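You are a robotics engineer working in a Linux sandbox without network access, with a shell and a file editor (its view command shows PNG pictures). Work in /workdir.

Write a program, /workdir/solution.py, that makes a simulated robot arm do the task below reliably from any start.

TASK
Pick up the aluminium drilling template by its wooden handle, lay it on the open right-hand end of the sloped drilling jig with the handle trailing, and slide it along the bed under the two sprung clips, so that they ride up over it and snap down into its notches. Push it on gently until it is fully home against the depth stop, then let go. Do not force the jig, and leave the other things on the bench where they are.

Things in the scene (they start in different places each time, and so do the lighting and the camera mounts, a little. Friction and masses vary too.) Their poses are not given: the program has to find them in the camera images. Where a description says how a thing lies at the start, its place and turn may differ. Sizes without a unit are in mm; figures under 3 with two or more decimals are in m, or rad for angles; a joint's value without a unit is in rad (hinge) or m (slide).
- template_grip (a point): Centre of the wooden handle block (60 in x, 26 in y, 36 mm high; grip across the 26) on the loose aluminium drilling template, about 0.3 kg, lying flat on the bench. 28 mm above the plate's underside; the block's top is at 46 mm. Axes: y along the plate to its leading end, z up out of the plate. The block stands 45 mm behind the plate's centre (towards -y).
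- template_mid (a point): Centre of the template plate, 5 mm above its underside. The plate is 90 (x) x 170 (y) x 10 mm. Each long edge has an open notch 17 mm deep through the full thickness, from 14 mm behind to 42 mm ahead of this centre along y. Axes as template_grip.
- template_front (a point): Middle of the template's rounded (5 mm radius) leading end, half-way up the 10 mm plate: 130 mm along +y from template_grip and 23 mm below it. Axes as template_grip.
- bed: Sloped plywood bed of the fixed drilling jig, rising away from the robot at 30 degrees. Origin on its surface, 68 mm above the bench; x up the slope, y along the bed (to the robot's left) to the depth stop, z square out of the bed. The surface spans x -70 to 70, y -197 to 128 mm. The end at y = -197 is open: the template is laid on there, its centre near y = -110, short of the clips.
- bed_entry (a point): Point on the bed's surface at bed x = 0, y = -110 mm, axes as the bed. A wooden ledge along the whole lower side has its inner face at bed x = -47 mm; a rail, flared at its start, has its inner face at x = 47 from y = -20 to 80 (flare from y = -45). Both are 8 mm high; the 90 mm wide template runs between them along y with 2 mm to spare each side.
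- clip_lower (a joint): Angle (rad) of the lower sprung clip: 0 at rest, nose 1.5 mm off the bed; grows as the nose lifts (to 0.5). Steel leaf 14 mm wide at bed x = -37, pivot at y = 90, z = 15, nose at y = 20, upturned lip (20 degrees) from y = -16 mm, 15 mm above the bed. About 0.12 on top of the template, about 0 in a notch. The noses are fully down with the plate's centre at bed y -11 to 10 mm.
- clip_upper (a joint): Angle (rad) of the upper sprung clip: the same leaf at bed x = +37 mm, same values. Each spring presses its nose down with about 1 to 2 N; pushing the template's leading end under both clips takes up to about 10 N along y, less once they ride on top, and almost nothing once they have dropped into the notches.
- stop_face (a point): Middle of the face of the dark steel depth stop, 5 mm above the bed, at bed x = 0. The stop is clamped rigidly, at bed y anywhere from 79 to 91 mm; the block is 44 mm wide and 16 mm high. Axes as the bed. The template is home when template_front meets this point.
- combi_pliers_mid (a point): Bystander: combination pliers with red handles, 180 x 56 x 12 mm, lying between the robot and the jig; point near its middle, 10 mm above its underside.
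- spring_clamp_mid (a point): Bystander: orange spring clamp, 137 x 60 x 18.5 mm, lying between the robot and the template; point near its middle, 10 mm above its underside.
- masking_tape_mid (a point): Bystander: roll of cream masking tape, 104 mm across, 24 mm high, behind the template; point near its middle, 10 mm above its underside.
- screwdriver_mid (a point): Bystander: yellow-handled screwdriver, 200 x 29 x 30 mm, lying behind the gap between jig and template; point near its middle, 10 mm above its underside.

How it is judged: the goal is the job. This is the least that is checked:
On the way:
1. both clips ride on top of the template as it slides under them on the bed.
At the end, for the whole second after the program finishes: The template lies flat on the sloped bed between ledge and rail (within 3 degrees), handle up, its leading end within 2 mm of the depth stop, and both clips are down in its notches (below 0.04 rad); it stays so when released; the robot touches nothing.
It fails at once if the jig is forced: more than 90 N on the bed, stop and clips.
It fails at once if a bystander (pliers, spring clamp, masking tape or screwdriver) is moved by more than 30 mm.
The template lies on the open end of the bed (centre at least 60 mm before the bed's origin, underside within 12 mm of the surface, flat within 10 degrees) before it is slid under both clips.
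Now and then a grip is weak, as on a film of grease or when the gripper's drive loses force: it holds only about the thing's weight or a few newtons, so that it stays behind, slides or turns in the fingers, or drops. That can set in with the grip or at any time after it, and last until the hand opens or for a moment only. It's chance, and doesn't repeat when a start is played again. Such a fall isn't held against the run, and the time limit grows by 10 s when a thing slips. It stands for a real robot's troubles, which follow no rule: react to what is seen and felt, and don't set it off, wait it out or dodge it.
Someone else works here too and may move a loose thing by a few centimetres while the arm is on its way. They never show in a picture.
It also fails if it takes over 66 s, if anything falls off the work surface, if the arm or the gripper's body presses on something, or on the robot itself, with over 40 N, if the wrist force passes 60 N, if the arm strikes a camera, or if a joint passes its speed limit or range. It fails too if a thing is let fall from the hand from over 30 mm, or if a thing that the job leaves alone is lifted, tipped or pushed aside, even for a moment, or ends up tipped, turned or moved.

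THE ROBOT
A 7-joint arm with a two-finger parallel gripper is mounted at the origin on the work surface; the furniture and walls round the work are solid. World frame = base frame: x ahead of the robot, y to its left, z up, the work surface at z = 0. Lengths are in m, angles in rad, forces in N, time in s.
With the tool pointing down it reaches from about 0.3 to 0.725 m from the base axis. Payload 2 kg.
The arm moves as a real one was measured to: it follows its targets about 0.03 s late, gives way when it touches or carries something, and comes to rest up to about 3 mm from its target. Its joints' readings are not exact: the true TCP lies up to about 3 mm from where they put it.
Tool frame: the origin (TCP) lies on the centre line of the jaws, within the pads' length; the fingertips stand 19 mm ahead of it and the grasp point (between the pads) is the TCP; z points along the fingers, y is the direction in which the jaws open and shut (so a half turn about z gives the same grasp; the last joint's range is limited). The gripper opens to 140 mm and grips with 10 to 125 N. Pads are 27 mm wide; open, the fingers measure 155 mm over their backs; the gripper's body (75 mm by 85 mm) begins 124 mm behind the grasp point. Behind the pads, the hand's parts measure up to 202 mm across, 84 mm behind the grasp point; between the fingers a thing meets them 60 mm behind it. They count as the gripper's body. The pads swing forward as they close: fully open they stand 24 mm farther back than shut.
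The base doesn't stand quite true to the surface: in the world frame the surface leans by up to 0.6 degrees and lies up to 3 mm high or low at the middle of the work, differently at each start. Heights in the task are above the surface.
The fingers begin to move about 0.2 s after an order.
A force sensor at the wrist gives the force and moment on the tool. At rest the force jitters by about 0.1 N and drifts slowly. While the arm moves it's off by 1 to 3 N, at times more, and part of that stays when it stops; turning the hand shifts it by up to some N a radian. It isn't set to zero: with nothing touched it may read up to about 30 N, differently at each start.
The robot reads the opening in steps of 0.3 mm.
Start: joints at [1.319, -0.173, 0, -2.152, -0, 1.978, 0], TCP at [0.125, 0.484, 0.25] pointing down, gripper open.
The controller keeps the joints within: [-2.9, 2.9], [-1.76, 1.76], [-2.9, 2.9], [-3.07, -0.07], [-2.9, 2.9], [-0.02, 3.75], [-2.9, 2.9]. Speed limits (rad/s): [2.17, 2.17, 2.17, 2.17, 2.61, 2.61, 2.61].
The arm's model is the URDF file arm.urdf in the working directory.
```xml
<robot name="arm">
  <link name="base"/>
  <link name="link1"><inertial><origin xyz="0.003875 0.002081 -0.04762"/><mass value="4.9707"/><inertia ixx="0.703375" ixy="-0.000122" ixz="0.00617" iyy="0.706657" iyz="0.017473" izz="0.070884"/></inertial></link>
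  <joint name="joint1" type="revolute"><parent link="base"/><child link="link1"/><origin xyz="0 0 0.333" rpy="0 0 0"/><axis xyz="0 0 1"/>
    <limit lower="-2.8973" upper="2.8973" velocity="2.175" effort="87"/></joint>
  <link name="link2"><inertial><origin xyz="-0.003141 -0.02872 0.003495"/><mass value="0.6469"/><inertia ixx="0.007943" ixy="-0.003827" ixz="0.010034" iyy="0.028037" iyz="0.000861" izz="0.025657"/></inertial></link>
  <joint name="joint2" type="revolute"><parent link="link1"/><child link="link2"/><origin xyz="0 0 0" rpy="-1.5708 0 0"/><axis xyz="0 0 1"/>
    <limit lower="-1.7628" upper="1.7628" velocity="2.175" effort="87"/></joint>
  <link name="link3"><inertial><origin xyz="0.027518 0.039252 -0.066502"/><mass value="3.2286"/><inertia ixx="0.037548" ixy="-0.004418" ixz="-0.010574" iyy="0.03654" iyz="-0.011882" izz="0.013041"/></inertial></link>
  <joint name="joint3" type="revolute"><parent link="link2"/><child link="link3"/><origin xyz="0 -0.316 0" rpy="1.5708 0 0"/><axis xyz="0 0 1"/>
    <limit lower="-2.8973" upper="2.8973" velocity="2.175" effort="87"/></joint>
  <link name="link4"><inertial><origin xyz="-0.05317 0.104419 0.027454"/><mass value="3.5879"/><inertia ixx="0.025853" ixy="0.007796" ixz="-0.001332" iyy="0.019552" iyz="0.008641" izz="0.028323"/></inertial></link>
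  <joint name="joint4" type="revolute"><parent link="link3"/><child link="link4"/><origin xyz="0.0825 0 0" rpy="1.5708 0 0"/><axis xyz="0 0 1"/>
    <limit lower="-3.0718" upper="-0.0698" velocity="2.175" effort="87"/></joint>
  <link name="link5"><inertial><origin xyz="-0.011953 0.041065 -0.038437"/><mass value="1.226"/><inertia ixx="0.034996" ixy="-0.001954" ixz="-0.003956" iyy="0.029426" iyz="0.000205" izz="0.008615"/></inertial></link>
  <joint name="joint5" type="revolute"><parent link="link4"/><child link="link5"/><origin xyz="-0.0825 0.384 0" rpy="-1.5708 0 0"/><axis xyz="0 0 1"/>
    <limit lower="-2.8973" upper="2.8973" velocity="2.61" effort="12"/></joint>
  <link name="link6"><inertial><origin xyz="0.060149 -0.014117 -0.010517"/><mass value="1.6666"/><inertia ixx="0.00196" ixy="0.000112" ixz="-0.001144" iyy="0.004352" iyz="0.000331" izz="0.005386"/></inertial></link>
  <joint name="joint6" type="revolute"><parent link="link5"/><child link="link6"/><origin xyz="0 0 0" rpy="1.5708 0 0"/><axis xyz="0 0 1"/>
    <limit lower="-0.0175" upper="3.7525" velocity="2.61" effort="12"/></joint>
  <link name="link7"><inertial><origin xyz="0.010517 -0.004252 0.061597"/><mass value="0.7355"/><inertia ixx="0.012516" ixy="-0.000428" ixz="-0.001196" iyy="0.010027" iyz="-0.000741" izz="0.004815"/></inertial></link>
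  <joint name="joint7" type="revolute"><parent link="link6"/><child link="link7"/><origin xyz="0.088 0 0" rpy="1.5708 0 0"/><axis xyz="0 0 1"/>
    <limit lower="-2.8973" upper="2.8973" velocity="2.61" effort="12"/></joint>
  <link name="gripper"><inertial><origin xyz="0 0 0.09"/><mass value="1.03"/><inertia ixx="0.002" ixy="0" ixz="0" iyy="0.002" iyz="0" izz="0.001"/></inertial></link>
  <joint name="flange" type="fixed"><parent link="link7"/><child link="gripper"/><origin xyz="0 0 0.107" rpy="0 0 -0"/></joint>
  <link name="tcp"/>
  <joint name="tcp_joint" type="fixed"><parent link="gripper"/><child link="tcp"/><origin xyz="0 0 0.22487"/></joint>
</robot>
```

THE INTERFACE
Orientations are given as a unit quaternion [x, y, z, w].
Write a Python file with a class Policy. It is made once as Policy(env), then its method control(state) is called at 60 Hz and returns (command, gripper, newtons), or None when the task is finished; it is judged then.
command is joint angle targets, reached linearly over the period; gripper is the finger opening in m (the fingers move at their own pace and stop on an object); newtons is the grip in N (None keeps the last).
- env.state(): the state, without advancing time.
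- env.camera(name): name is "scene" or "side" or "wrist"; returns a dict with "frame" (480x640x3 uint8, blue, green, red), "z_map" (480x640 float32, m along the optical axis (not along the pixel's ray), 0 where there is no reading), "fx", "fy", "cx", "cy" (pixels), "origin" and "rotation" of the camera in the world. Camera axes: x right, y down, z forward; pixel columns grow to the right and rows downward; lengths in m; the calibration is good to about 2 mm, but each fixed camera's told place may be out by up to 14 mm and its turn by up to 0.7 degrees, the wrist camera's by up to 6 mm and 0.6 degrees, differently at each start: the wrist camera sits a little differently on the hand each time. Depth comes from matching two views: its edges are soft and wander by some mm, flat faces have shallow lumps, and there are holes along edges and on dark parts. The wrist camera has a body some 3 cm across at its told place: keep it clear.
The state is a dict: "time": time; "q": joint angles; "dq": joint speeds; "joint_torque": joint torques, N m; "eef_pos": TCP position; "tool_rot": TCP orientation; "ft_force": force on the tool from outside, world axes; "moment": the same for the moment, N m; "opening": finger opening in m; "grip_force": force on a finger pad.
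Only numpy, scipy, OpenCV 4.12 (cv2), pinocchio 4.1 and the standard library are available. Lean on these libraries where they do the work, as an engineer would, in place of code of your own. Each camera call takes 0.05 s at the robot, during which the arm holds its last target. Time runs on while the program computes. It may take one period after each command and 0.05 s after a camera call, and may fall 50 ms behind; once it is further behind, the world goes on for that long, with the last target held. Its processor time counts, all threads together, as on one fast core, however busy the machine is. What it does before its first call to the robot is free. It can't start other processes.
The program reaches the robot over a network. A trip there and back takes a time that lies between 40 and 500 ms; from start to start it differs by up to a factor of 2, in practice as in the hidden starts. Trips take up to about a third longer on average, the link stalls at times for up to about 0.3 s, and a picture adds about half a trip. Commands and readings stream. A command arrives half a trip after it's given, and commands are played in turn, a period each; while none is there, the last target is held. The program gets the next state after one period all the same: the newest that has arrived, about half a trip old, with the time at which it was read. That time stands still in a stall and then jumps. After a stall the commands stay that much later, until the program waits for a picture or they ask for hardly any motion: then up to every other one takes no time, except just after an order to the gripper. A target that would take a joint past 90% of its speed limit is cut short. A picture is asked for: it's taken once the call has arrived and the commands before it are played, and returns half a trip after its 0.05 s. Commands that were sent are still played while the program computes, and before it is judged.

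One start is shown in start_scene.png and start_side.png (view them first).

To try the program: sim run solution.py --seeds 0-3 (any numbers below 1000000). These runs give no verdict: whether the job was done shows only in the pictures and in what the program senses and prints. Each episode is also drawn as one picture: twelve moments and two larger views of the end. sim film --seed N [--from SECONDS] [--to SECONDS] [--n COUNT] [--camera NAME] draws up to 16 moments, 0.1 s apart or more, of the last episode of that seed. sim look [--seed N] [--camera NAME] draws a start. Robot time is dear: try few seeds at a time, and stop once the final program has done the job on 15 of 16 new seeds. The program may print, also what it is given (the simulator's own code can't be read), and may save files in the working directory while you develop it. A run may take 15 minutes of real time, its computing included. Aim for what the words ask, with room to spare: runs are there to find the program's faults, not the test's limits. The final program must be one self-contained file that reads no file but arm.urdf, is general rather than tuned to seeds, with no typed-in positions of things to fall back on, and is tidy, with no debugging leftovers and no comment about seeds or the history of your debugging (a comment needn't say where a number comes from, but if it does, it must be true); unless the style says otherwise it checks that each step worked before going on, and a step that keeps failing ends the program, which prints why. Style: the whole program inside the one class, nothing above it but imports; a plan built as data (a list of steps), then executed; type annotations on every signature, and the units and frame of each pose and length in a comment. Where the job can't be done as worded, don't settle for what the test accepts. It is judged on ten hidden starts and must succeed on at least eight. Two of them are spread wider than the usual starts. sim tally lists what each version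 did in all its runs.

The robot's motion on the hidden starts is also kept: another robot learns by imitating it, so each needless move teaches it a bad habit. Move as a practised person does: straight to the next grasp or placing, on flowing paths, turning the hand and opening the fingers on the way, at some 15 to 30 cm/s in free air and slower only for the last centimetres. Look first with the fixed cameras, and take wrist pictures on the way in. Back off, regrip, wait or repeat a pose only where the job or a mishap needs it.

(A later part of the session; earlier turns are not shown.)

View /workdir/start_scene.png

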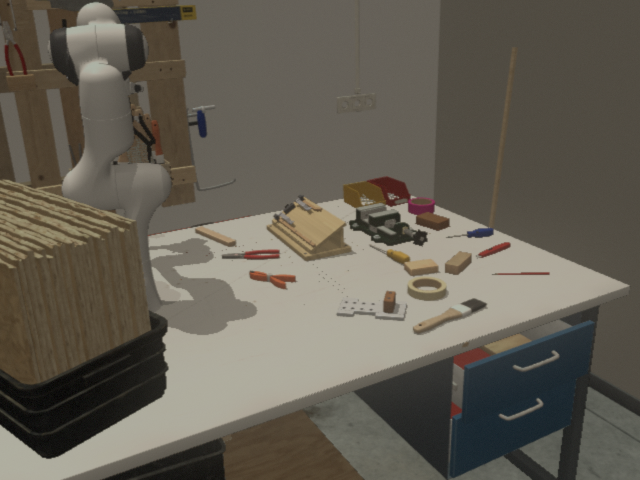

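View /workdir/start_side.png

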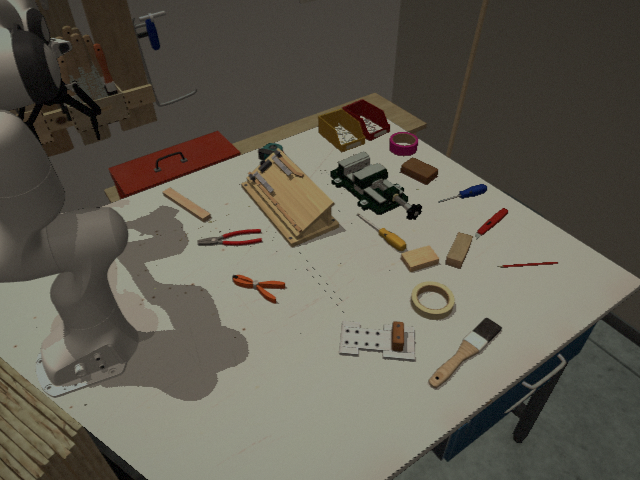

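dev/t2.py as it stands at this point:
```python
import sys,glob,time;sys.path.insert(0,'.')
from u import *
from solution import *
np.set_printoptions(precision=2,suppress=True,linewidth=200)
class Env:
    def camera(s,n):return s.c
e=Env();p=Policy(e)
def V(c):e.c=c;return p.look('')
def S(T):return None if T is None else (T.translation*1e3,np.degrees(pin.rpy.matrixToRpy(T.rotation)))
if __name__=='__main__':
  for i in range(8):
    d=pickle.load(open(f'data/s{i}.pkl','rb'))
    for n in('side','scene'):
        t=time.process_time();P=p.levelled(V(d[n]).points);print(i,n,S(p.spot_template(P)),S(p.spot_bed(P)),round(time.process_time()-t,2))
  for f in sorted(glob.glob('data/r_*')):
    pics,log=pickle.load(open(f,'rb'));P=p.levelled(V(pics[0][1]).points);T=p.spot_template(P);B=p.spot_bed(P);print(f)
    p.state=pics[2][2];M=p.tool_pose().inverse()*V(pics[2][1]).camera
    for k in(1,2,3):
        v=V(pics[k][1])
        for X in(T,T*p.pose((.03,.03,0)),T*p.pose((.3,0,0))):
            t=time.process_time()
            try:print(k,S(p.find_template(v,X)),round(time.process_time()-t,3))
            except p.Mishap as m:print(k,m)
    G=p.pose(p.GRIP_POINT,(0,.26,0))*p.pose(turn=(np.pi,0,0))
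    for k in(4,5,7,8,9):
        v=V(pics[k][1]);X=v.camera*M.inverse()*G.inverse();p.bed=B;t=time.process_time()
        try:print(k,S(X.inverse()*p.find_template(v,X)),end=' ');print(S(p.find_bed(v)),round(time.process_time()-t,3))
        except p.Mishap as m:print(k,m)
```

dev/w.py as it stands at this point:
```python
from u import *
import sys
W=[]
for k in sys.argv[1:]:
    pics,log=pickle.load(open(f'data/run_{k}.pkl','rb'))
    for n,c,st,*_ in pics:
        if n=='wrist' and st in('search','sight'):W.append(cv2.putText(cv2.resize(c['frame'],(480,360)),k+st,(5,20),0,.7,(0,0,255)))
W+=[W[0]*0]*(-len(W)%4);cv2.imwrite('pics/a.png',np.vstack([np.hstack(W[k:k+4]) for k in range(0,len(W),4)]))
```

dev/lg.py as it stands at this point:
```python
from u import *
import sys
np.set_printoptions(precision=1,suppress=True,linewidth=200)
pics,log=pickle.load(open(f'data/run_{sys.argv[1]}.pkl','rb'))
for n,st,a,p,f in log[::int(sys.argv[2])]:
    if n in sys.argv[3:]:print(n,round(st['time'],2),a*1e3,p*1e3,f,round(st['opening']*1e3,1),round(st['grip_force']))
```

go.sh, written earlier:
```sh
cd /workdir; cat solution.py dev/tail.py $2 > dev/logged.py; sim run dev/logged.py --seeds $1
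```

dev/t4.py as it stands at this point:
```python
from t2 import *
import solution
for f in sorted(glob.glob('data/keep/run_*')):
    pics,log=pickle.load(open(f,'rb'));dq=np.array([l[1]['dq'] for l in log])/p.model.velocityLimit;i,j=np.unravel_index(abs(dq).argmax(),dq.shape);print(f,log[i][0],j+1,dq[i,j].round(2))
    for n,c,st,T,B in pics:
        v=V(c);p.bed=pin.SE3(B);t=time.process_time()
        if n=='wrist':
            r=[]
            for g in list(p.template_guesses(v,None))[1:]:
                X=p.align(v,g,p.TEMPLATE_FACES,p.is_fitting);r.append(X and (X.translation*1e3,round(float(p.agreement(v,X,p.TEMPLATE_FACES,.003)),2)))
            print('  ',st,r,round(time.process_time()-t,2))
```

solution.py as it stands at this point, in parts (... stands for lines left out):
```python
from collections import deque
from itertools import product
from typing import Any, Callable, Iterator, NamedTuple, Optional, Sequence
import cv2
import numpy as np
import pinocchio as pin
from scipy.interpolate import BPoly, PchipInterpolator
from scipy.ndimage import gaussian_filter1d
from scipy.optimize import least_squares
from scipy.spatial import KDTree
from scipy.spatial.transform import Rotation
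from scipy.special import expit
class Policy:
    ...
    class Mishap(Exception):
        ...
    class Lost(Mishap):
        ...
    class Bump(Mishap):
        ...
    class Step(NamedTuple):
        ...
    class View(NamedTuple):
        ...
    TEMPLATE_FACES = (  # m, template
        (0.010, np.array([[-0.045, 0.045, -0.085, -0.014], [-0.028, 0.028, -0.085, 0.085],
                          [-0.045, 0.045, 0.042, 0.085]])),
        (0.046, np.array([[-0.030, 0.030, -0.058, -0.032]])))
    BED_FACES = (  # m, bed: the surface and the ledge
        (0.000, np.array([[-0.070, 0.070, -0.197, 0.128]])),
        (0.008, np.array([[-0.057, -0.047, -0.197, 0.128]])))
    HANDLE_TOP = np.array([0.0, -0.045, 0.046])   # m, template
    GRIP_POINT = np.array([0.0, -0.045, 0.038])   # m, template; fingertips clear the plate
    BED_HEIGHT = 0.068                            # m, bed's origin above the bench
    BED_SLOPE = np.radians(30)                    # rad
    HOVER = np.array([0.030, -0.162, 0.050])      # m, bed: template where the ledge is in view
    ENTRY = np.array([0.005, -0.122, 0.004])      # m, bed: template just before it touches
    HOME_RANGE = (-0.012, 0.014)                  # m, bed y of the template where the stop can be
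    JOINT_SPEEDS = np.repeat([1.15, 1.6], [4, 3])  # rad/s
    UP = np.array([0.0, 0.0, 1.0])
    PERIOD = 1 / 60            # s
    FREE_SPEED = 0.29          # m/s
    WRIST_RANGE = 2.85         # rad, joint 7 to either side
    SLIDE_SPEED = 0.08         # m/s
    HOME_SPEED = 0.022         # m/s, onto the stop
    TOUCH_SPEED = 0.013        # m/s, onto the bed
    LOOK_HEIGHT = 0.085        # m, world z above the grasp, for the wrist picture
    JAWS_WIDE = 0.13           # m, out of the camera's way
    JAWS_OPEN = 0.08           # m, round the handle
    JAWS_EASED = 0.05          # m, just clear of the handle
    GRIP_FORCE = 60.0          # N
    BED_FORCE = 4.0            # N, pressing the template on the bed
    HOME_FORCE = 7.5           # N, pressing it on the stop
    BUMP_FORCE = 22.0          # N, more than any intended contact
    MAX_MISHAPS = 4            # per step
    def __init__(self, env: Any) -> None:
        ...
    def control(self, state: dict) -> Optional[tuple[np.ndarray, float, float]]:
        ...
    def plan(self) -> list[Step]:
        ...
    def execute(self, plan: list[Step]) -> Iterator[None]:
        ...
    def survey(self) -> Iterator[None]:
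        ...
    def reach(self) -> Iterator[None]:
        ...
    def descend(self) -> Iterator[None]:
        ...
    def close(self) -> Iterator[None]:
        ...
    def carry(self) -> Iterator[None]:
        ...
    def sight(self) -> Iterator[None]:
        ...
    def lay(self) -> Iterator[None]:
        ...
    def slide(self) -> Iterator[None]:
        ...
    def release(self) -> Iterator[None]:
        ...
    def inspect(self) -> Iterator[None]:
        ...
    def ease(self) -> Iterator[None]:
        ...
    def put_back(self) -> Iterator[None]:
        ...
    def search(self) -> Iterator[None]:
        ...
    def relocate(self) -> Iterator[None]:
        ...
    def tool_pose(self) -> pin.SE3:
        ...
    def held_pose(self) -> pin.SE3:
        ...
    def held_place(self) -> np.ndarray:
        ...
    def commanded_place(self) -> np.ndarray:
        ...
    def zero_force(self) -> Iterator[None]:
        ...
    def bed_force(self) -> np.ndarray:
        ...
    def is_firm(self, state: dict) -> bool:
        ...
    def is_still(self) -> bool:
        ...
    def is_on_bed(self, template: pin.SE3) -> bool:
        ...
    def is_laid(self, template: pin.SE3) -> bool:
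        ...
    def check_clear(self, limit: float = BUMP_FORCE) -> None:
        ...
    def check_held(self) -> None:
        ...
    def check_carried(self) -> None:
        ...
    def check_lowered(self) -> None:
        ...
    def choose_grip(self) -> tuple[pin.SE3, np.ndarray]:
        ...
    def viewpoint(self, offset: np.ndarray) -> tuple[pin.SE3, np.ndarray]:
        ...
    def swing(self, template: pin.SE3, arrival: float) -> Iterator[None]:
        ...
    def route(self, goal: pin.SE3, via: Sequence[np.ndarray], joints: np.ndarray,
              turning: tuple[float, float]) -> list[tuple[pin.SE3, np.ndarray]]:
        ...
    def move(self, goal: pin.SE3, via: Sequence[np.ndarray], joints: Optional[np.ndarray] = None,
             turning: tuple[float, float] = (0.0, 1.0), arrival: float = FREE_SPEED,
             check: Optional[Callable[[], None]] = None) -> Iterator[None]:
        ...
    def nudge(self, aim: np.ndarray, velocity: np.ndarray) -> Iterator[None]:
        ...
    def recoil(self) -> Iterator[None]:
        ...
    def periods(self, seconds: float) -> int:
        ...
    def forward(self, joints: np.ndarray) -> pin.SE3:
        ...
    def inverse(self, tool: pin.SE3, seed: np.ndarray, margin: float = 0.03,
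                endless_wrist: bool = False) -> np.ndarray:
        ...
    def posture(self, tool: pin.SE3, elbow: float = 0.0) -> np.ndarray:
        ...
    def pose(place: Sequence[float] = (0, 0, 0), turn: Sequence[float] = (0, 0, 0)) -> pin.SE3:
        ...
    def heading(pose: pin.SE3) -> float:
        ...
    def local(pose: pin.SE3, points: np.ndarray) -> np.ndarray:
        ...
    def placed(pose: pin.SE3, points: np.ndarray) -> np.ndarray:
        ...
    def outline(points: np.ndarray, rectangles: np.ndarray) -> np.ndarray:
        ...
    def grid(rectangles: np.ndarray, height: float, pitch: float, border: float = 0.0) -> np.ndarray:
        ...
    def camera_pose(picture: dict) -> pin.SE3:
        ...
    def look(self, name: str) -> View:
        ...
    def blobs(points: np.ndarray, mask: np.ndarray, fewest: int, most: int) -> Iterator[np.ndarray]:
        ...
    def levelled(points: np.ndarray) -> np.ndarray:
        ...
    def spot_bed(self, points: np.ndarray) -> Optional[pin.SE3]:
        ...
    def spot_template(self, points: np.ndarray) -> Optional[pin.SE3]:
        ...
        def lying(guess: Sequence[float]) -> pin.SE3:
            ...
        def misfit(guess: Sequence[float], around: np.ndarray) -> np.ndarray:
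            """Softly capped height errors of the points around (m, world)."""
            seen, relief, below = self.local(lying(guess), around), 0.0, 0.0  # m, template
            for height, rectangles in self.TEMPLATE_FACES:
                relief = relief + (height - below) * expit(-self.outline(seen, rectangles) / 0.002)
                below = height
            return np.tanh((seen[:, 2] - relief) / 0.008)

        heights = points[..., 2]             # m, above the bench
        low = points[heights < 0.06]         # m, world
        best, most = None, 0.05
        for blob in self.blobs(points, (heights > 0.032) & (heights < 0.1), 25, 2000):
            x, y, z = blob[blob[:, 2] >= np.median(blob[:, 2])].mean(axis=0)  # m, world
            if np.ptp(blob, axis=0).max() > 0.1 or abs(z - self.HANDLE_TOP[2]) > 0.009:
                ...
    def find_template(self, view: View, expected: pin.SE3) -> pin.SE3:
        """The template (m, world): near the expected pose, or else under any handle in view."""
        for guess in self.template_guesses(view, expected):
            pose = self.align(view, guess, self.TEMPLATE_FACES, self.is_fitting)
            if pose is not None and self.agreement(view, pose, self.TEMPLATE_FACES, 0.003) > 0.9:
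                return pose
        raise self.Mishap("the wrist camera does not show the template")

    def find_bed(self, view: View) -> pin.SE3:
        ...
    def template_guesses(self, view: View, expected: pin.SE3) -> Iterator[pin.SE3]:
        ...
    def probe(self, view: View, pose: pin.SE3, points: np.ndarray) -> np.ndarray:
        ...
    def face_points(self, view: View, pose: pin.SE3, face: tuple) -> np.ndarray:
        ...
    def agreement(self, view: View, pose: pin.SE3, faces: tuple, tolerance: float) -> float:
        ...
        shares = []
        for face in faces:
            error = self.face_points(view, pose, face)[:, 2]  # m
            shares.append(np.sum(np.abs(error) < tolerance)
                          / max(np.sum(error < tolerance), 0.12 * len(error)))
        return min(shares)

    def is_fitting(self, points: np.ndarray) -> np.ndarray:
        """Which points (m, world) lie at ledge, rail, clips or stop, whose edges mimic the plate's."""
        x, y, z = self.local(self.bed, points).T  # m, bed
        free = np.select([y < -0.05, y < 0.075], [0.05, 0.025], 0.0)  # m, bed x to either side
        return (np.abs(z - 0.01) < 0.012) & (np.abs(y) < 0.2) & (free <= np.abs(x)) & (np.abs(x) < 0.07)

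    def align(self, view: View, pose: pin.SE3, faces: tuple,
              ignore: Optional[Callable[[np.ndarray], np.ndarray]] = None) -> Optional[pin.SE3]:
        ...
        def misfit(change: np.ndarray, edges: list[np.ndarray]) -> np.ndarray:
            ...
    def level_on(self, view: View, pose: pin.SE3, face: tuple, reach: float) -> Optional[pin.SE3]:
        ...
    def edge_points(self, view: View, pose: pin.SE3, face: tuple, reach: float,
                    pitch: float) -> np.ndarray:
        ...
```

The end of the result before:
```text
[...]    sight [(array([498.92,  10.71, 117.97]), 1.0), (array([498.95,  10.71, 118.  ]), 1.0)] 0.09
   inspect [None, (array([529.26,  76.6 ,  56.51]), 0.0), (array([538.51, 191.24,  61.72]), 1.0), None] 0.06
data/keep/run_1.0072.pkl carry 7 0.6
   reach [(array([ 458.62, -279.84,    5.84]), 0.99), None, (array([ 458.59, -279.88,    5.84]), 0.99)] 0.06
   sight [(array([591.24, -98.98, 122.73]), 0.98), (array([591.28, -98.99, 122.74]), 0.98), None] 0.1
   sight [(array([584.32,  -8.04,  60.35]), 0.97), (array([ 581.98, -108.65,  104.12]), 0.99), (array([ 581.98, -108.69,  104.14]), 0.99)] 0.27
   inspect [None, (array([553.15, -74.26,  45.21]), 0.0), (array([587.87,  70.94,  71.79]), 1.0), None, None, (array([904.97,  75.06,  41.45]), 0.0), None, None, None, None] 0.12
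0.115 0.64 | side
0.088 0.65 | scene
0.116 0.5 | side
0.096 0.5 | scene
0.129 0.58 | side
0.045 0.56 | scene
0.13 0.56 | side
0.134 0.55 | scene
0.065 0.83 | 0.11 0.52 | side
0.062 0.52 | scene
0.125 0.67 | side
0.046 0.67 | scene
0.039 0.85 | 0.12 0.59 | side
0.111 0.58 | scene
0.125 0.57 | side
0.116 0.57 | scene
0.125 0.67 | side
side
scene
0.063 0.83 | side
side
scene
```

```bash
cd /workdir; (cat dev/edh.py; cat <<'E'
R('''            if pose is not None and self.agreement(view, pose, self.TEMPLATE_FACES, 0.003) > 0.9:''','''            if (pose is not None and self.agreement(view, pose, self.TEMPLATE_FACES, 0.003) > 0.9
                    and all(self.overrun(view, pose, face) < 0.3 for face in self.TEMPLATE_FACES)):''')
R('''    def is_fitting''','''    def overrun(self, view: View, pose: pin.SE3, face: tuple) -> float:
        """The share of the face's unhidden surround where its surface goes on, though it should end."""
        height, rectangles = face
        points = self.grid(rectangles, height, 0.003, 0.012)  # m, pose's frame
        surround = points[np.abs(self.outline(points, rectangles) - 0.008) < 0.003]
        error = self.probe(view, pose, surround)[:, 2] - height  # m
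        return np.sum(np.abs(error) < 0.0012) / max(np.sum(error < 0.0012), 1)

    def is_fitting''')
R("if np.ptp(blob, axis=0).max() > 0.1 or abs(z - self.HANDLE_TOP[2]) > 0.009:","if (np.ptp(blob, axis=0).max() > 0.1 or abs(z - self.HANDLE_TOP[2]) > 0.009\n                    or np.hypot(x, y) > 0.8):")
open('solution.py','w').write(s)
E
) | python3 -
cat > dev/t4.py <<'E'
from t2 import *
for f in sorted(glob.glob('data/keep/run_*')):
    pics,log=pickle.load(open(f,'rb'));print('\n',f[-10:-4],end=' ')
    for n,c,st,T,B in pics:
        v=V(c);p.bed=pin.SE3(B)
        if n=='wrist':
            for g in list(p.template_guesses(v,None))[1:]:
                X=p.align(v,g,p.TEMPLATE_FACES,p.is_fitting)
                if X and p.agreement(v,X,p.TEMPLATE_FACES,.003)>.9:print(st[:3],np.array([p.overrun(v,X,F) for F in p.TEMPLATE_FACES]).max().round(2),end=' ')
E
OMP_NUM_THREADS=1 python3 dev/t4.py
sed -i "s/MODES=.*/MODES={'0.9784':('carry',1.45),'1.0072':('lay',0.05),'0.9629':('carry',1.75)}/; s/0<s.n<16/0<s.n<24/" dev/x2.py; sh dev/go.sh 5-7 dev/x2.py; python3 dev/w.py 0.9784 1.0072 0.9629
```

View /workdir/pics/a.png

```text

 0.9629 rea 0.0 rea 0.0 sig 0.0 sig 0.0 sig 0.01 ins 0.05 
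 0.9700 rea 0.0 rea 0.0 sig 0.0 sig 0.0 rel 0.04 rel 0.05 rel 0.06 rel 0.04 
 0.9784 rea 0.0 rea 0.0 sig 0.0 sig 0.0 sea 0.0 sea 0.0 
 0.9791 rea 0.0 rea 0.0 sig 0.0 sig 0.0 ins 0.09 rea 0.07 sig 0.02 ins 0.05 
 0.9803 rea 0.0 rea 0.0 sea 0.0 sea 0.0 sig 0.0 sig 0.01 ins 0.05 
 0.9819 rea 0.0 sea 0.0 sea 0.0 sig 0.0 sig 0.0 ins 0.07 
 0.9852 rea 0.0 rea 0.0 sig 0.0 sig 0.0 ins 0.06 
 0.9967 rea 0.0 sig 0.0 sig 0.0 sea 0.0 sea 0.0 sig 0.0 sig 0.0 ins 0.08 
 1.0007 rea 0.0 rea 0.0 sig 0.0 sig 0.0 ins 0.06 ins 0.74 
 1.0044 rea 0.0 rea 0.0 sea 0.01 sea 0.01 sig 0.01 sig 0.01 ins 0.08 
 1.0072 rea 0.0 rea 0.0 sig 0.0 sig 0.0 sig 0.8 sig 0.0 sig 0.0 ins 0.05 seed 5: ran (37.02 s, 0.43 s of it while the program computed)
  peaks (forces smoothed over 0.04 s; joint_speed as a share of its limit): {'wrist_N': 12.42, 'joint_speed': 0.66}
  printed:
    [survey 0.00] [ 530.35 -369.22    0.  ] [  0.    -0.   116.49] [reach 0.35] [ 531.91 -379.25   -5.8 ] [ -0.1   -0.58 115.73] [descend 4.12] [close 5.53] [carry 6.09] [sight 8.11] 8.1 s, sight: the template lies below the fingers
    [search 8.12] [372.29  17.29  16.1 ] [-2.4   1.05 17.48] [descend 9.84] [close 11.68] [carry 12.26] [sight 13.61] grip [ 3.24 -2.3   1.6 ] delay 0.14
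    [lay 13.62] [  -1.83 -117.28   -0.01] [ 0.01  0.36 -0.02] [-1.93 -1.45  4.02]
    [slide 15.42] 15.9 s, slide: the grip has gone weak
    [ease 15.90] [close 16.27] [carry 16.72] [sight 16.72] 16.7 s, sight: the wrist camera does not show the bed and its ledge
    [put back 16.73] [search 17.43] 19.0 s, search: the wrist camera does not show the template
    [relocate 19.02] 19.6 s, relocate: no camera shows the template lying handle up
    [search 19.63] [512.51  84.88  67.89] [  0.24 -29.53  -4.78] [descend 20.66] [close 23.12] [carry 23.69] [sight 23.69] 23.7 s, sight: the wrist camera does not show the bed and its ledge
    [put back 23.71] [search 24.43] 26.0 s, search: the wrist camera does not show the template
    [relocate 26.02] 26.6 s, relocate: no camera shows the template lying handle up
    [search 26.62] 27.7 s, search: the wrist camera does not show the template
    [relocate 27.66] 28.3 s, relocate: no camera shows the template lying handle up
    [search 28.27] [511.02  88.75  66.65] [  0.49 -29.26  -5.55] [descend 29.60] [close 31.59] [carry 32.16] [sight 32.16] grip [ 1.64 -2.7   4.64] delay 0.14
    [lay 32.17] [ -2.48 -87.87   0.5 ] [-0.05 -0.11 -0.21] [ 0.2   1.3  -1.08]
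    [slide 32.17] [-1.98 -7.53  0.06] [-0.39  0.18  0.05] [-1.43 -7.83  6.1 ]
    [release 34.25] [inspect 35.34] [-1.54 -6.06 -0.06] [ 0.   -0.01  0.11]
    Done: the template is home and released.
    data/run_0.9784.pkl
seed 6: ran (21.29 s, 0.07 s of it while the program computed)
  peaks (forces smoothed over 0.04 s; joint_speed as a share of its limit): {'wrist_N': 12.96, 'joint_speed': 0.65}
  printed:
    [survey 0.00] [ 473.46 -271.92    0.  ] [ 0.   -0.   79.04] [reach 0.33] [ 458.59 -279.84    5.83] [ 0.59 -0.21 80.21] [descend 3.84] [close 5.11] [carry 5.67] [sight 7.04] grip [ 1.51 -2.68 -0.27] delay 0.13
    [lay 7.06] 8.1 s, lay: the fingers are empty
    [search 8.07] [455.2  -57.72   7.16] [-0.03  0.66 -0.99] [descend 9.84] [close 11.89] [carry 12.46] [sight 13.84] grip [ 1.22 -2.8   0.77] delay 0.13
    [lay 13.86] [  -1.55 -116.      0.03] [ 0.07  0.26 -0.02] [-1.93  0.04  3.04]
    [slide 15.64] [-1.76  0.72 -0.07] [-0.33  0.13  0.06] [-1.28 -7.73  4.58]
    [release 18.41] [inspect 19.59] [-1.55  1.51  0.  ] [ 0.05  0.03 -0.08]
    Done: the template is home and released.
    data/run_1.0072.pkl
seed 7: ran (21.22 s, 0.11 s of it while the program computed)
  peaks (forces smoothed over 0.04 s; joint_speed as a share of its limit): {'wrist_N': 11.84, 'joint_speed': 0.68}
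  printed:
    [survey 0.00] [ 492.24 -352.45    0.  ] [   0.      0.   -155.11] [reach 0.40] [ 495.29 -362.31   -1.42] [  -0.4     0.05 -155.99] [descend 3.95] [close 5.28] [carry 5.88] [sight 8.09] 8.1 s, sight: the handle has slid or turned too far in the fingers
    [put back 8.11] 8.5 s, put back: the fingers are empty
    [search 8.48] [435.17 106.8    2.94] [ 0.65 -0.23  2.13] [descend 9.78] [close 11.37] [carry 12.39] [sight 13.81] grip [1.31 0.51 0.06] delay 0.16
    [lay 13.82] [  -1.62 -118.45   -0.08] [-0.07  0.41  0.03] [-2.01 -1.36  4.25]
    [slide 15.79] [-1.33  1.96 -0.76] [-0.41  0.27  0.11] [-1.27 -7.67  5.84]
    [release 18.39] [inspect 19.54] [-0.88  2.59 -0.05] [-0.   -0.   -0.45]
    Done: the template is home and released.
    data/run_0.9629.pkl
seed 5 drawn, picture: /workdir/pics/film_33_5.png
seed 6 drawn, picture: /workdir/pics/film_33_6.png
seed 7 drawn, picture: /workdir/pics/film_33_7.png
3 run
```

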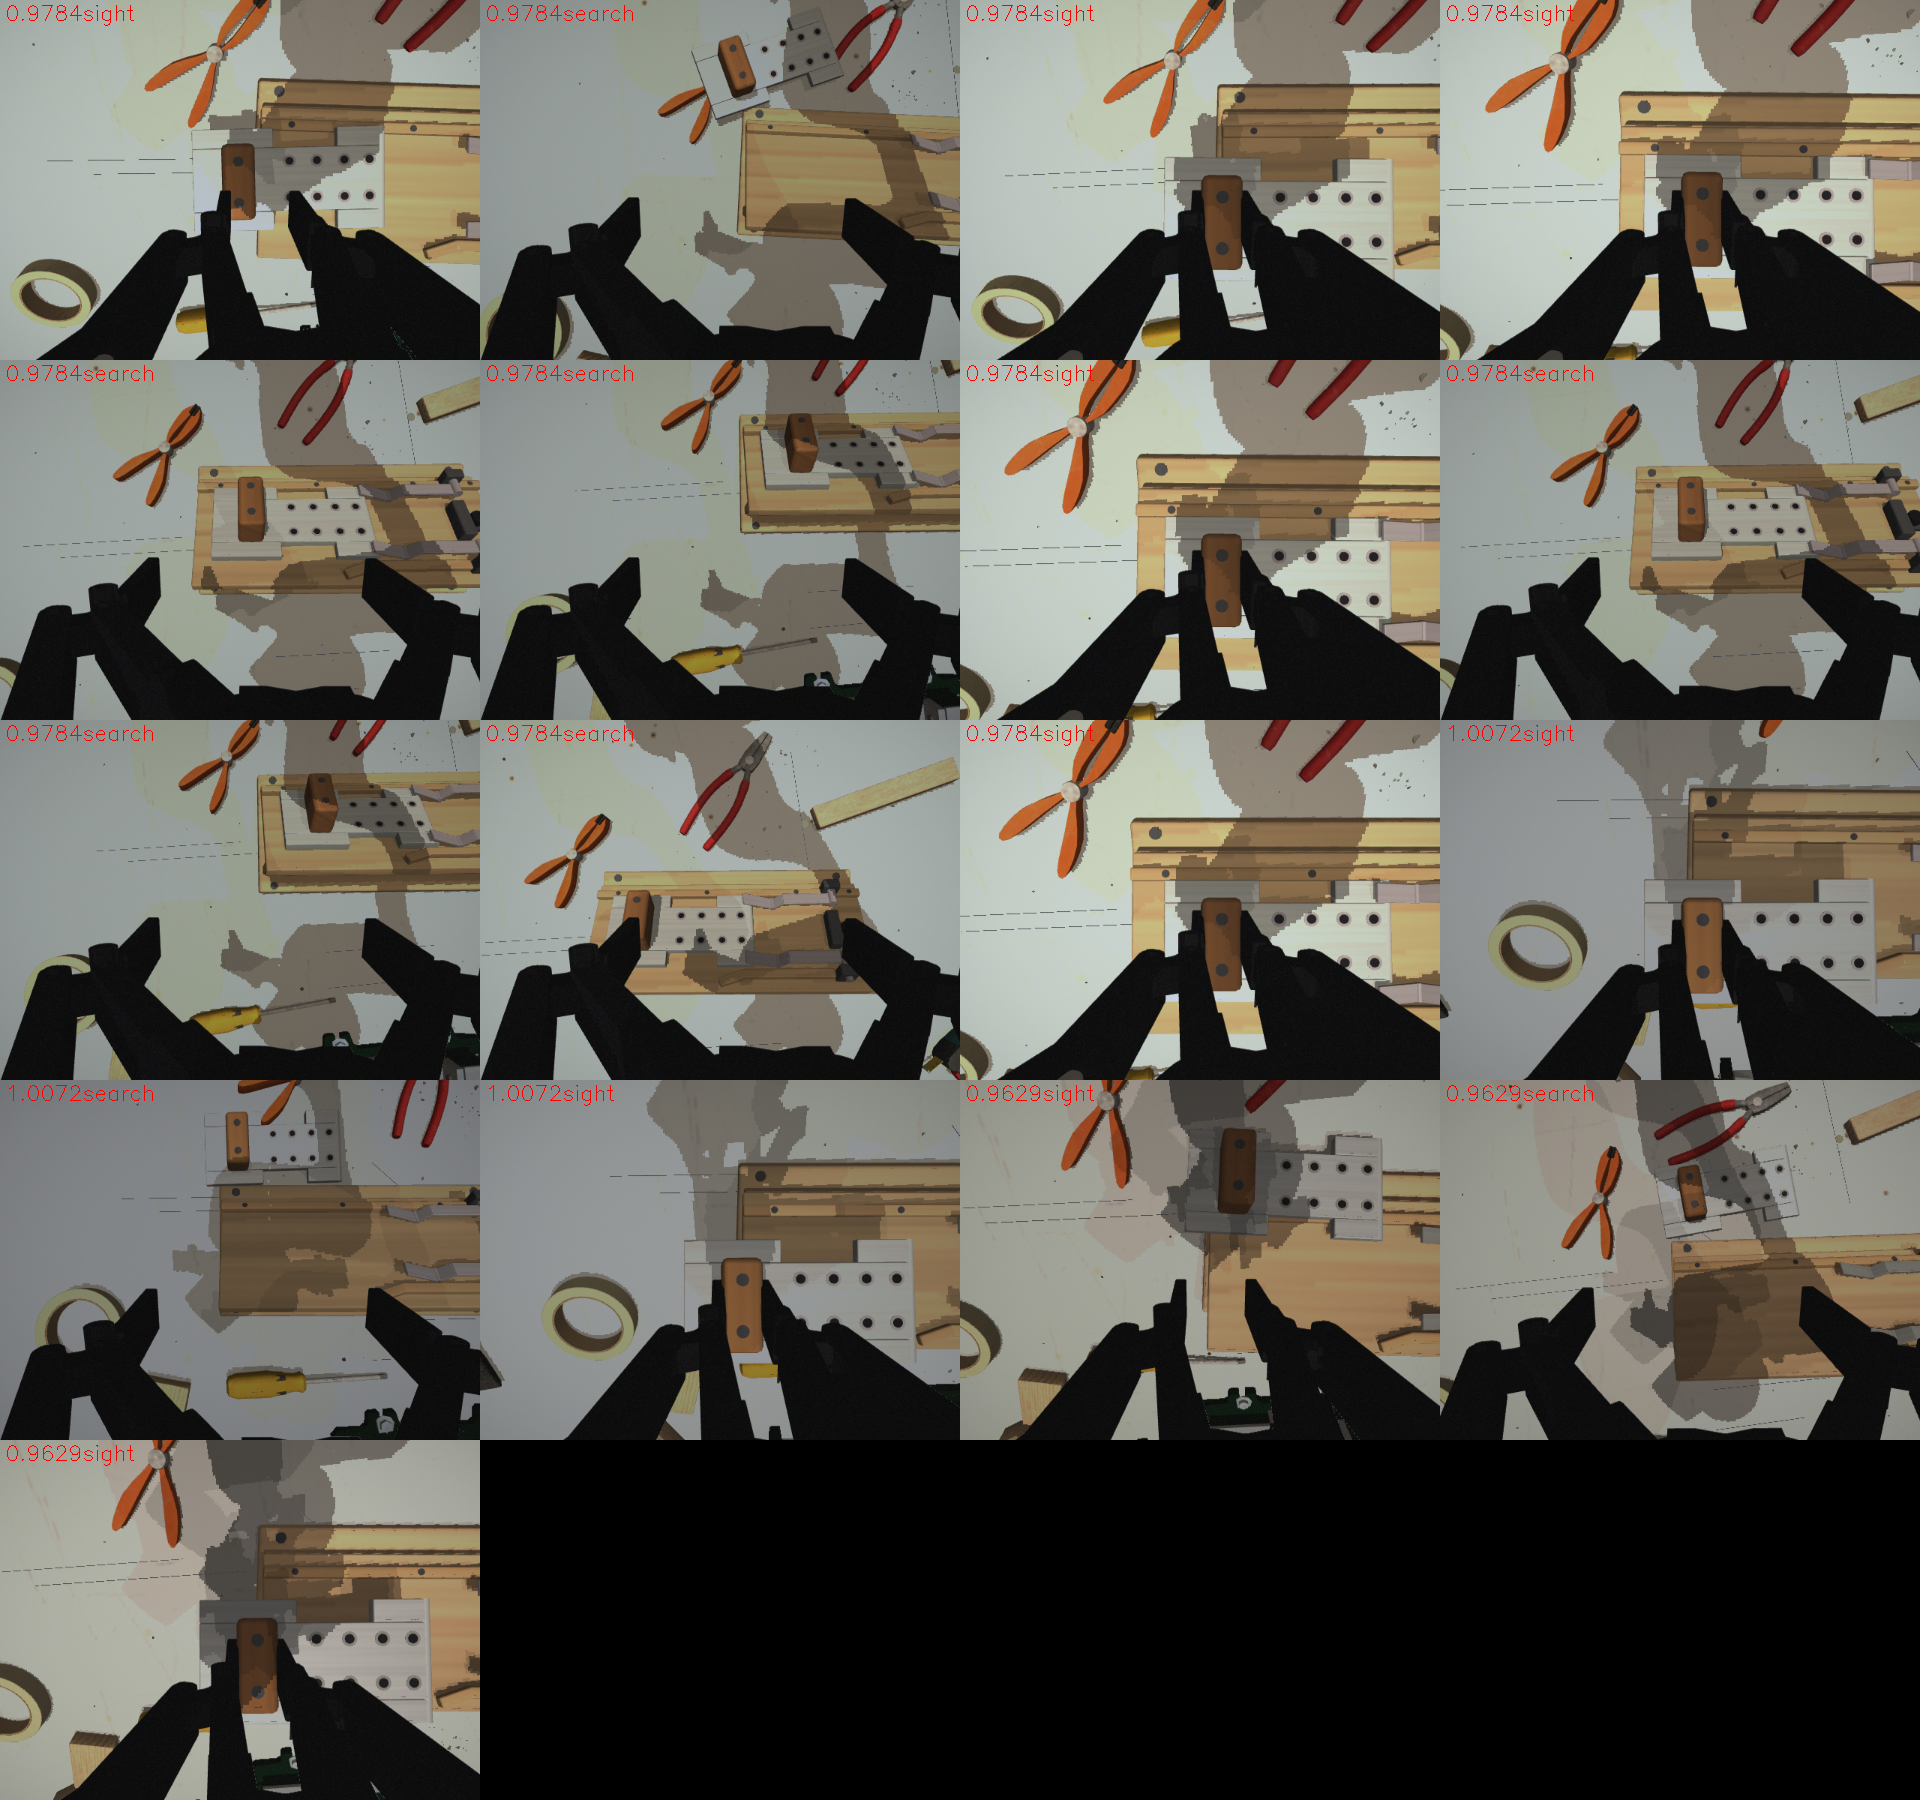

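```bash
cd /workdir; for k in 0.9784 1.0072 0.9629; do cp data/run_$k.pkl data/keep/run_b$k.pkl; done; python3 dev/lg.py 0.9784 2 slide ease | head -26; (cat dev/edh.py; cat <<'E'
R("[0.030, -0.162, 0.050]","[0.027, -0.162, 0.034]")
R('''last estimate."""
''','''last estimate with the template left out."""
        seen = cv2.transform(view.points, self.template.inverse().homogeneous[:3])  # m, template
        hidden = cv2.inRange(seen, (-0.0455, -0.088, 0.002), (0.0455, 0.088, 0.06)) > 0
        view = view._replace(points=np.where(hidden[..., None], np.nan, view.points))
''')
B("        x, y, _ = self.template.translation","        offsets =",'''        if not self.is_laid(self.template):
            x, y, _ = self.template.translation  # m, world
            self.template = self.pose((x, y, 0.0), self.UP * self.heading(self.template))
''')
R("[[0.05, 0.0, 0.18], [0.13, -0.08, 0.21], [0.0, 0.1, 0.21]]","[[0.02, 0.0, 0.18], [0.11, -0.06, 0.2], [-0.06, 0.08, 0.2]]")
R('''        if slid[2] > 0.04:
            raise self.Lost("the template lies below the fingers")''','''        if np.linalg.norm(slid) > 0.045:
            raise self.Lost("the handle is not between the fingers")''')
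open('solution.py','w').write(s)
E
) | python3 -
cat > dev/t6.py <<'E'
from t2 import *
for f in sorted(glob.glob('data/keep/run_*')):
    pics,log=pickle.load(open(f,'rb'));print(f)
    for n,c,st,T,B in pics:
        v=V(c);p.bed=pin.SE3(B)
        if n!='wrist':continue
        try:
            p.template=p.find_template(v,pin.SE3(T))
            if st in('sight','inspect'):t=time.process_time();print('  ',st,S(p.bed.inverse()*p.find_bed(v)),round(time.process_time()-t,2))
        except p.Mishap as m:
            print('  ',st,m)
            for g in list(p.template_guesses(v,None))[1:]:
                X=p.align(v,g,p.TEMPLATE_FACES,p.is_fitting)
                if X:print('      ',S(p.bed.inverse()*g),S(p.bed.inverse()*X),np.array([(p.agreement(v,X,(F,),.003),p.overrun(v,X,F)) for F in p.TEMPLATE_FACES]).ravel())
E
OMP_NUM_THREADS=1 python3 dev/t6.py
```

```text
slide 15.43 [  -0.2 -114.5   -1.3] [  -1.8 -117.2   -0. ] [-1.9 -1.6  4.7] 23.7 59
slide 15.47 [  -0.2 -114.1   -1.3] [  -1.8 -117.1   -0.1] [-1.7 -1.8  4.7] 23.7 59
slide 15.5 [  -0.2 -113.3   -1.2] [  -1.8 -117.    -0.1] [-1.5 -1.9  4.8] 23.7 59
slide 15.53 [  -0.2 -112.2   -1.2] [  -1.9 -116.7   -0.2] [-1.5 -2.1  5.1] 23.7 59
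slide 15.57 [  -0.2 -110.9   -1.2] [  -1.9 -116.4   -0.2] [-1.5 -2.1  5.6] 23.7 59
slide 15.6 [  -0.2 -109.3   -1.1] [  -1.9 -116.1   -0.2] [-1.5 -2.3  6. ] 23.7 59
slide 15.63 [  -0.2 -107.5   -1.1] [  -1.9 -115.6   -0.2] [-1.4 -2.3  5.4] 23.7 59
slide 15.67 [  -0.2 -105.3   -1. ] [  -1.9 -114.9   -0.2] [-1.1 -2.6  4.6] 23.7 59
slide 15.7 [  -0.2 -102.9   -1.1] [  -2.1 -113.9   -0.2] [-0.9 -2.7  3.7] 23.7 59
slide 15.73 [  -0.1 -100.2   -1.1] [  -2.4 -112.4   -0.2] [-1.2 -2.5  4.2] 23.7 59
slide 15.77 [ -0.1 -97.6  -1.1] [  -2.7 -110.6   -0.2] [-1.1 -1.9  1.9] 24.7 32
slide 15.8 [ -0.  -94.9  -1.1] [  -2.7 -108.2   -0.4] [-0.8 -2.3  2.7] 25.0 23
slide 15.83 [  0.1 -92.2  -1.2] [  -2.6 -105.6   -0.5] [-0.6 -2.6  3.6] 25.2 22
slide 15.87 [  0.1 -89.6  -1.2] [  -2.4 -102.8   -0.5] [-0.6 -2.5  3.2] 25.2 21
ease 15.9 [  0.  -88.7  -1.2] [ -2.2 -99.8  -0.5] [-1.  -2.2  3.4] 25.2 21
ease 15.93 [ -0.2 -89.7  -1.1] [ -2.1 -96.8  -0.5] [-1.5 -1.8  3.8] 25.2 21
ease 15.97 [ -0.3 -90.7  -1.1] [ -2.1 -93.8  -0.6] [-1.4 -1.5  3.8] 25.2 21
ease 16.0 [ -0.5 -91.6  -1. ] [ -2.  -91.   -0.6] [-1.2 -1.4  3.8] 25.2 21
ease 16.03 [ -0.7 -92.6  -0.9] [ -2.  -88.8  -0.7] [-0.9  0.   3.8] 25.2 21
ease 16.07 [ -0.9 -93.6  -0.9] [ -2.1 -87.8  -0.7] [-0.9  1.2  3.4] 25.2 21
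ease 16.1 [ -1.  -94.1  -0.9] [ -2.  -88.1  -0.7] [-0.9  1.8  3.3] 25.2 21
ease 16.13 [ -1.  -94.1  -0.9] [ -1.9 -89.   -0.8] [-1.   1.8  3.8] 25.2 21
ease 16.17 [ -1.  -94.1  -0.9] [ -1.9 -90.3  -0.9] [-0.9  1.5  3.7] 25.2 21
ease 16.2 [ -1.  -94.1  -0.9] [ -1.9 -91.8  -1.1] [-0.7  1.1  3. ] 26.0 3
ease 16.23 [ -1.  -94.1  -0.9] [ -1.8 -93.4  -1.3] [-0.1 -0.   1.6] 33.1 0
slide 32.17 [ -1.7 -87.7  -0.4] [ -2.5 -87.9   0.5] [ 0.2  1.3 -1.1] 23.4 60
data/keep/run_0.9629.pkl
   sight (array([  9.91, -12.83,  -1.63]), array([-0.31, -0.24, -1.4 ])) 0.03
   sight (array([ 0.17,  0.4 , -0.72]), array([-0.1 ,  0.04, -0.04])) 0.03
   inspect (array([ 0.23, -1.02, -0.03]), array([ 0.05, -0.03,  0.06])) 0.03
data/keep/run_0.9700.pkl
   sight (array([11.56, -4.55, -2.76]), array([-0.69,  0.31, -0.47])) 0.03
data/keep/run_0.9784.pkl
   sight (array([ 2.22, -0.76, -5.79]), array([-0.45,  0.49, -1.76])) 0.02
data/keep/run_0.9791.pkl
   sight (array([  8.53, -20.5 ,  -8.14]), array([-0.74,  0.73, -0.91])) 0.03
   inspect (array([-0.24, -1.85,  0.78]), array([-0.  ,  0.08,  0.03])) 0.03
   sight (array([ 0.53,  2.34, -0.4 ]), array([-0.03,  0.03, -0.08])) 0.03
   inspect (array([-0.57, -2.41,  0.5 ]), array([0.02, 0.01, 0.1 ])) 0.03
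data/keep/run_0.9803.pkl
   sight (array([-7.48,  4.89,  1.9 ]), array([-0.87, -0.4 , -1.24])) 0.03
   inspect (array([-0.44, -0.75,  0.57]), array([-0.08,  0.02, -0.14])) 0.03
data/keep/run_0.9819.pkl
   sight (array([  6.84, -13.45,  -6.08]), array([-0.31,  1.13, -0.34])) 0.03
   inspect (array([-0.84, -0.68,  0.05]), array([-0.03,  0.03, -0.18])) 0.03
data/keep/run_0.9852.pkl
   sight (array([ -0.64, -11.05,   0.72]), array([-0.22,  0.34, -1.64])) 0.03
   inspect (array([-1.65, -0.34, -0.34]), array([-0.05,  0.02,  0.01])) 0.03
data/keep/run_0.9967.pkl
   sight (array([ 0.3 , 15.13, -0.51]), array([0.59, 0.49, 0.65])) 0.03
   sight (array([ 0.29,  0.13, -0.09]), array([-0.03, -0.02, -0.13])) 0.03
   inspect (array([-1.43, -0.69, -0.62]), array([-0.01, -0.01, -0.14])) 0.03
data/keep/run_1.0007.pkl
   sight (array([ 0.89,  6.57, -1.61]), array([-0.71,  0.69, -0.6 ])) 0.03
   inspect (array([ 0.53, -0.42,  0.4 ]), array([-0.02,  0.02, -0.17])) 0.03
data/keep/run_1.0044.pkl
   sight (array([ 2.57,  1.79, -8.41]), array([-0.47,  0.53, -0.07])) 0.03
   inspect (array([ 0.53, -0.75, -0.03]), array([-0.05, -0.04,  0.17])) 0.03
data/keep/run_1.0072.pkl
   sight (array([-7.07, -6.39,  9.19]), array([-0.32,  0.57, -0.36])) 0.03
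   sight (array([-0.06, -0.06, -0.11]), array([-0.04,  0.01,  0.02])) 0.03
   inspect (array([-0.02, -0.82,  0.35]), array([-0.01,  0.02, -0.03])) 0.03
data/keep/run_b0.9629.pkl
   sight (array([  9.52, -13.08,  -1.79]), array([-0.32, -0.21, -1.34])) 0.03
   sight (array([0.64, 0.45, 0.09]), array([-0.  , -0.04, -0.15])) 0.03
   inspect (array([ 0.34, -0.68, -0.69]), array([-0.05,  0.05,  0.08])) 0.03
data/keep/run_b0.9784.pkl
   sight (array([ 2.27,  0.01, -5.73]), array([-0.42,  0.44, -1.84])) 0.03
   sight (array([0.07, 0.6 , 0.03]), array([-0.01,  0.01,  0.16])) 0.03
   sight (array([-0.26, -0.41, -0.2 ]), array([-0.01,  0.01, -0.22])) 0.03
   search the wrist camera does not show the template
   sight (array([-0.24, -0.37, -0.24]), array([-0.02,  0.01, -0.21])) 0.03
   search the wrist camera does not show the template
       (array([  28.92, -184.93,   82.87]), array([ 85.82, -23.73, 179.89])) (array([ 51.79, -60.84,  13.91]), array([177.74,  -1.16, 170.6 ])) [0.39 0.01 0.   0.  ]
       (array([  -7.18, -178.31,    0.7 ]), array([-85.82,  23.73,  -0.11])) (array([ -1.43, -96.29,  24.07]), array([-179.99,   -0.01,  -31.25])) [0.77 0.56 0.   0.  ]
   search the wrist camera does not show the template
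       (array([ -6.33, -88.14,   7.23]), array([ -96.1 ,  -29.94, -177.02])) (array([ 12.55, -68.9 ,   8.02]), array([ 94.8 ,  36.32, 163.25])) [0.44 0.1  0.04 0.14]
   sight (array([-0.27, -0.36, -0.25]), array([-0.02,  0.01, -0.15])) 0.03
   inspect (array([-0.76, -1.26,  0.52]), array([-0.  , -0.01,  0.01])) 0.03
data/keep/run_b1.0072.pkl
   sight (array([-6.79, -6.03,  9.13]), array([-0.34,  0.59, -0.41])) 0.03
   sight (array([-0.01,  0.01, -0.02]), array([-0.02, -0.04,  0.02])) 0.03
   inspect (array([-0.39, -1.35,  0.25]), array([-0.03,  0.08,  0.09])) 0.03
```

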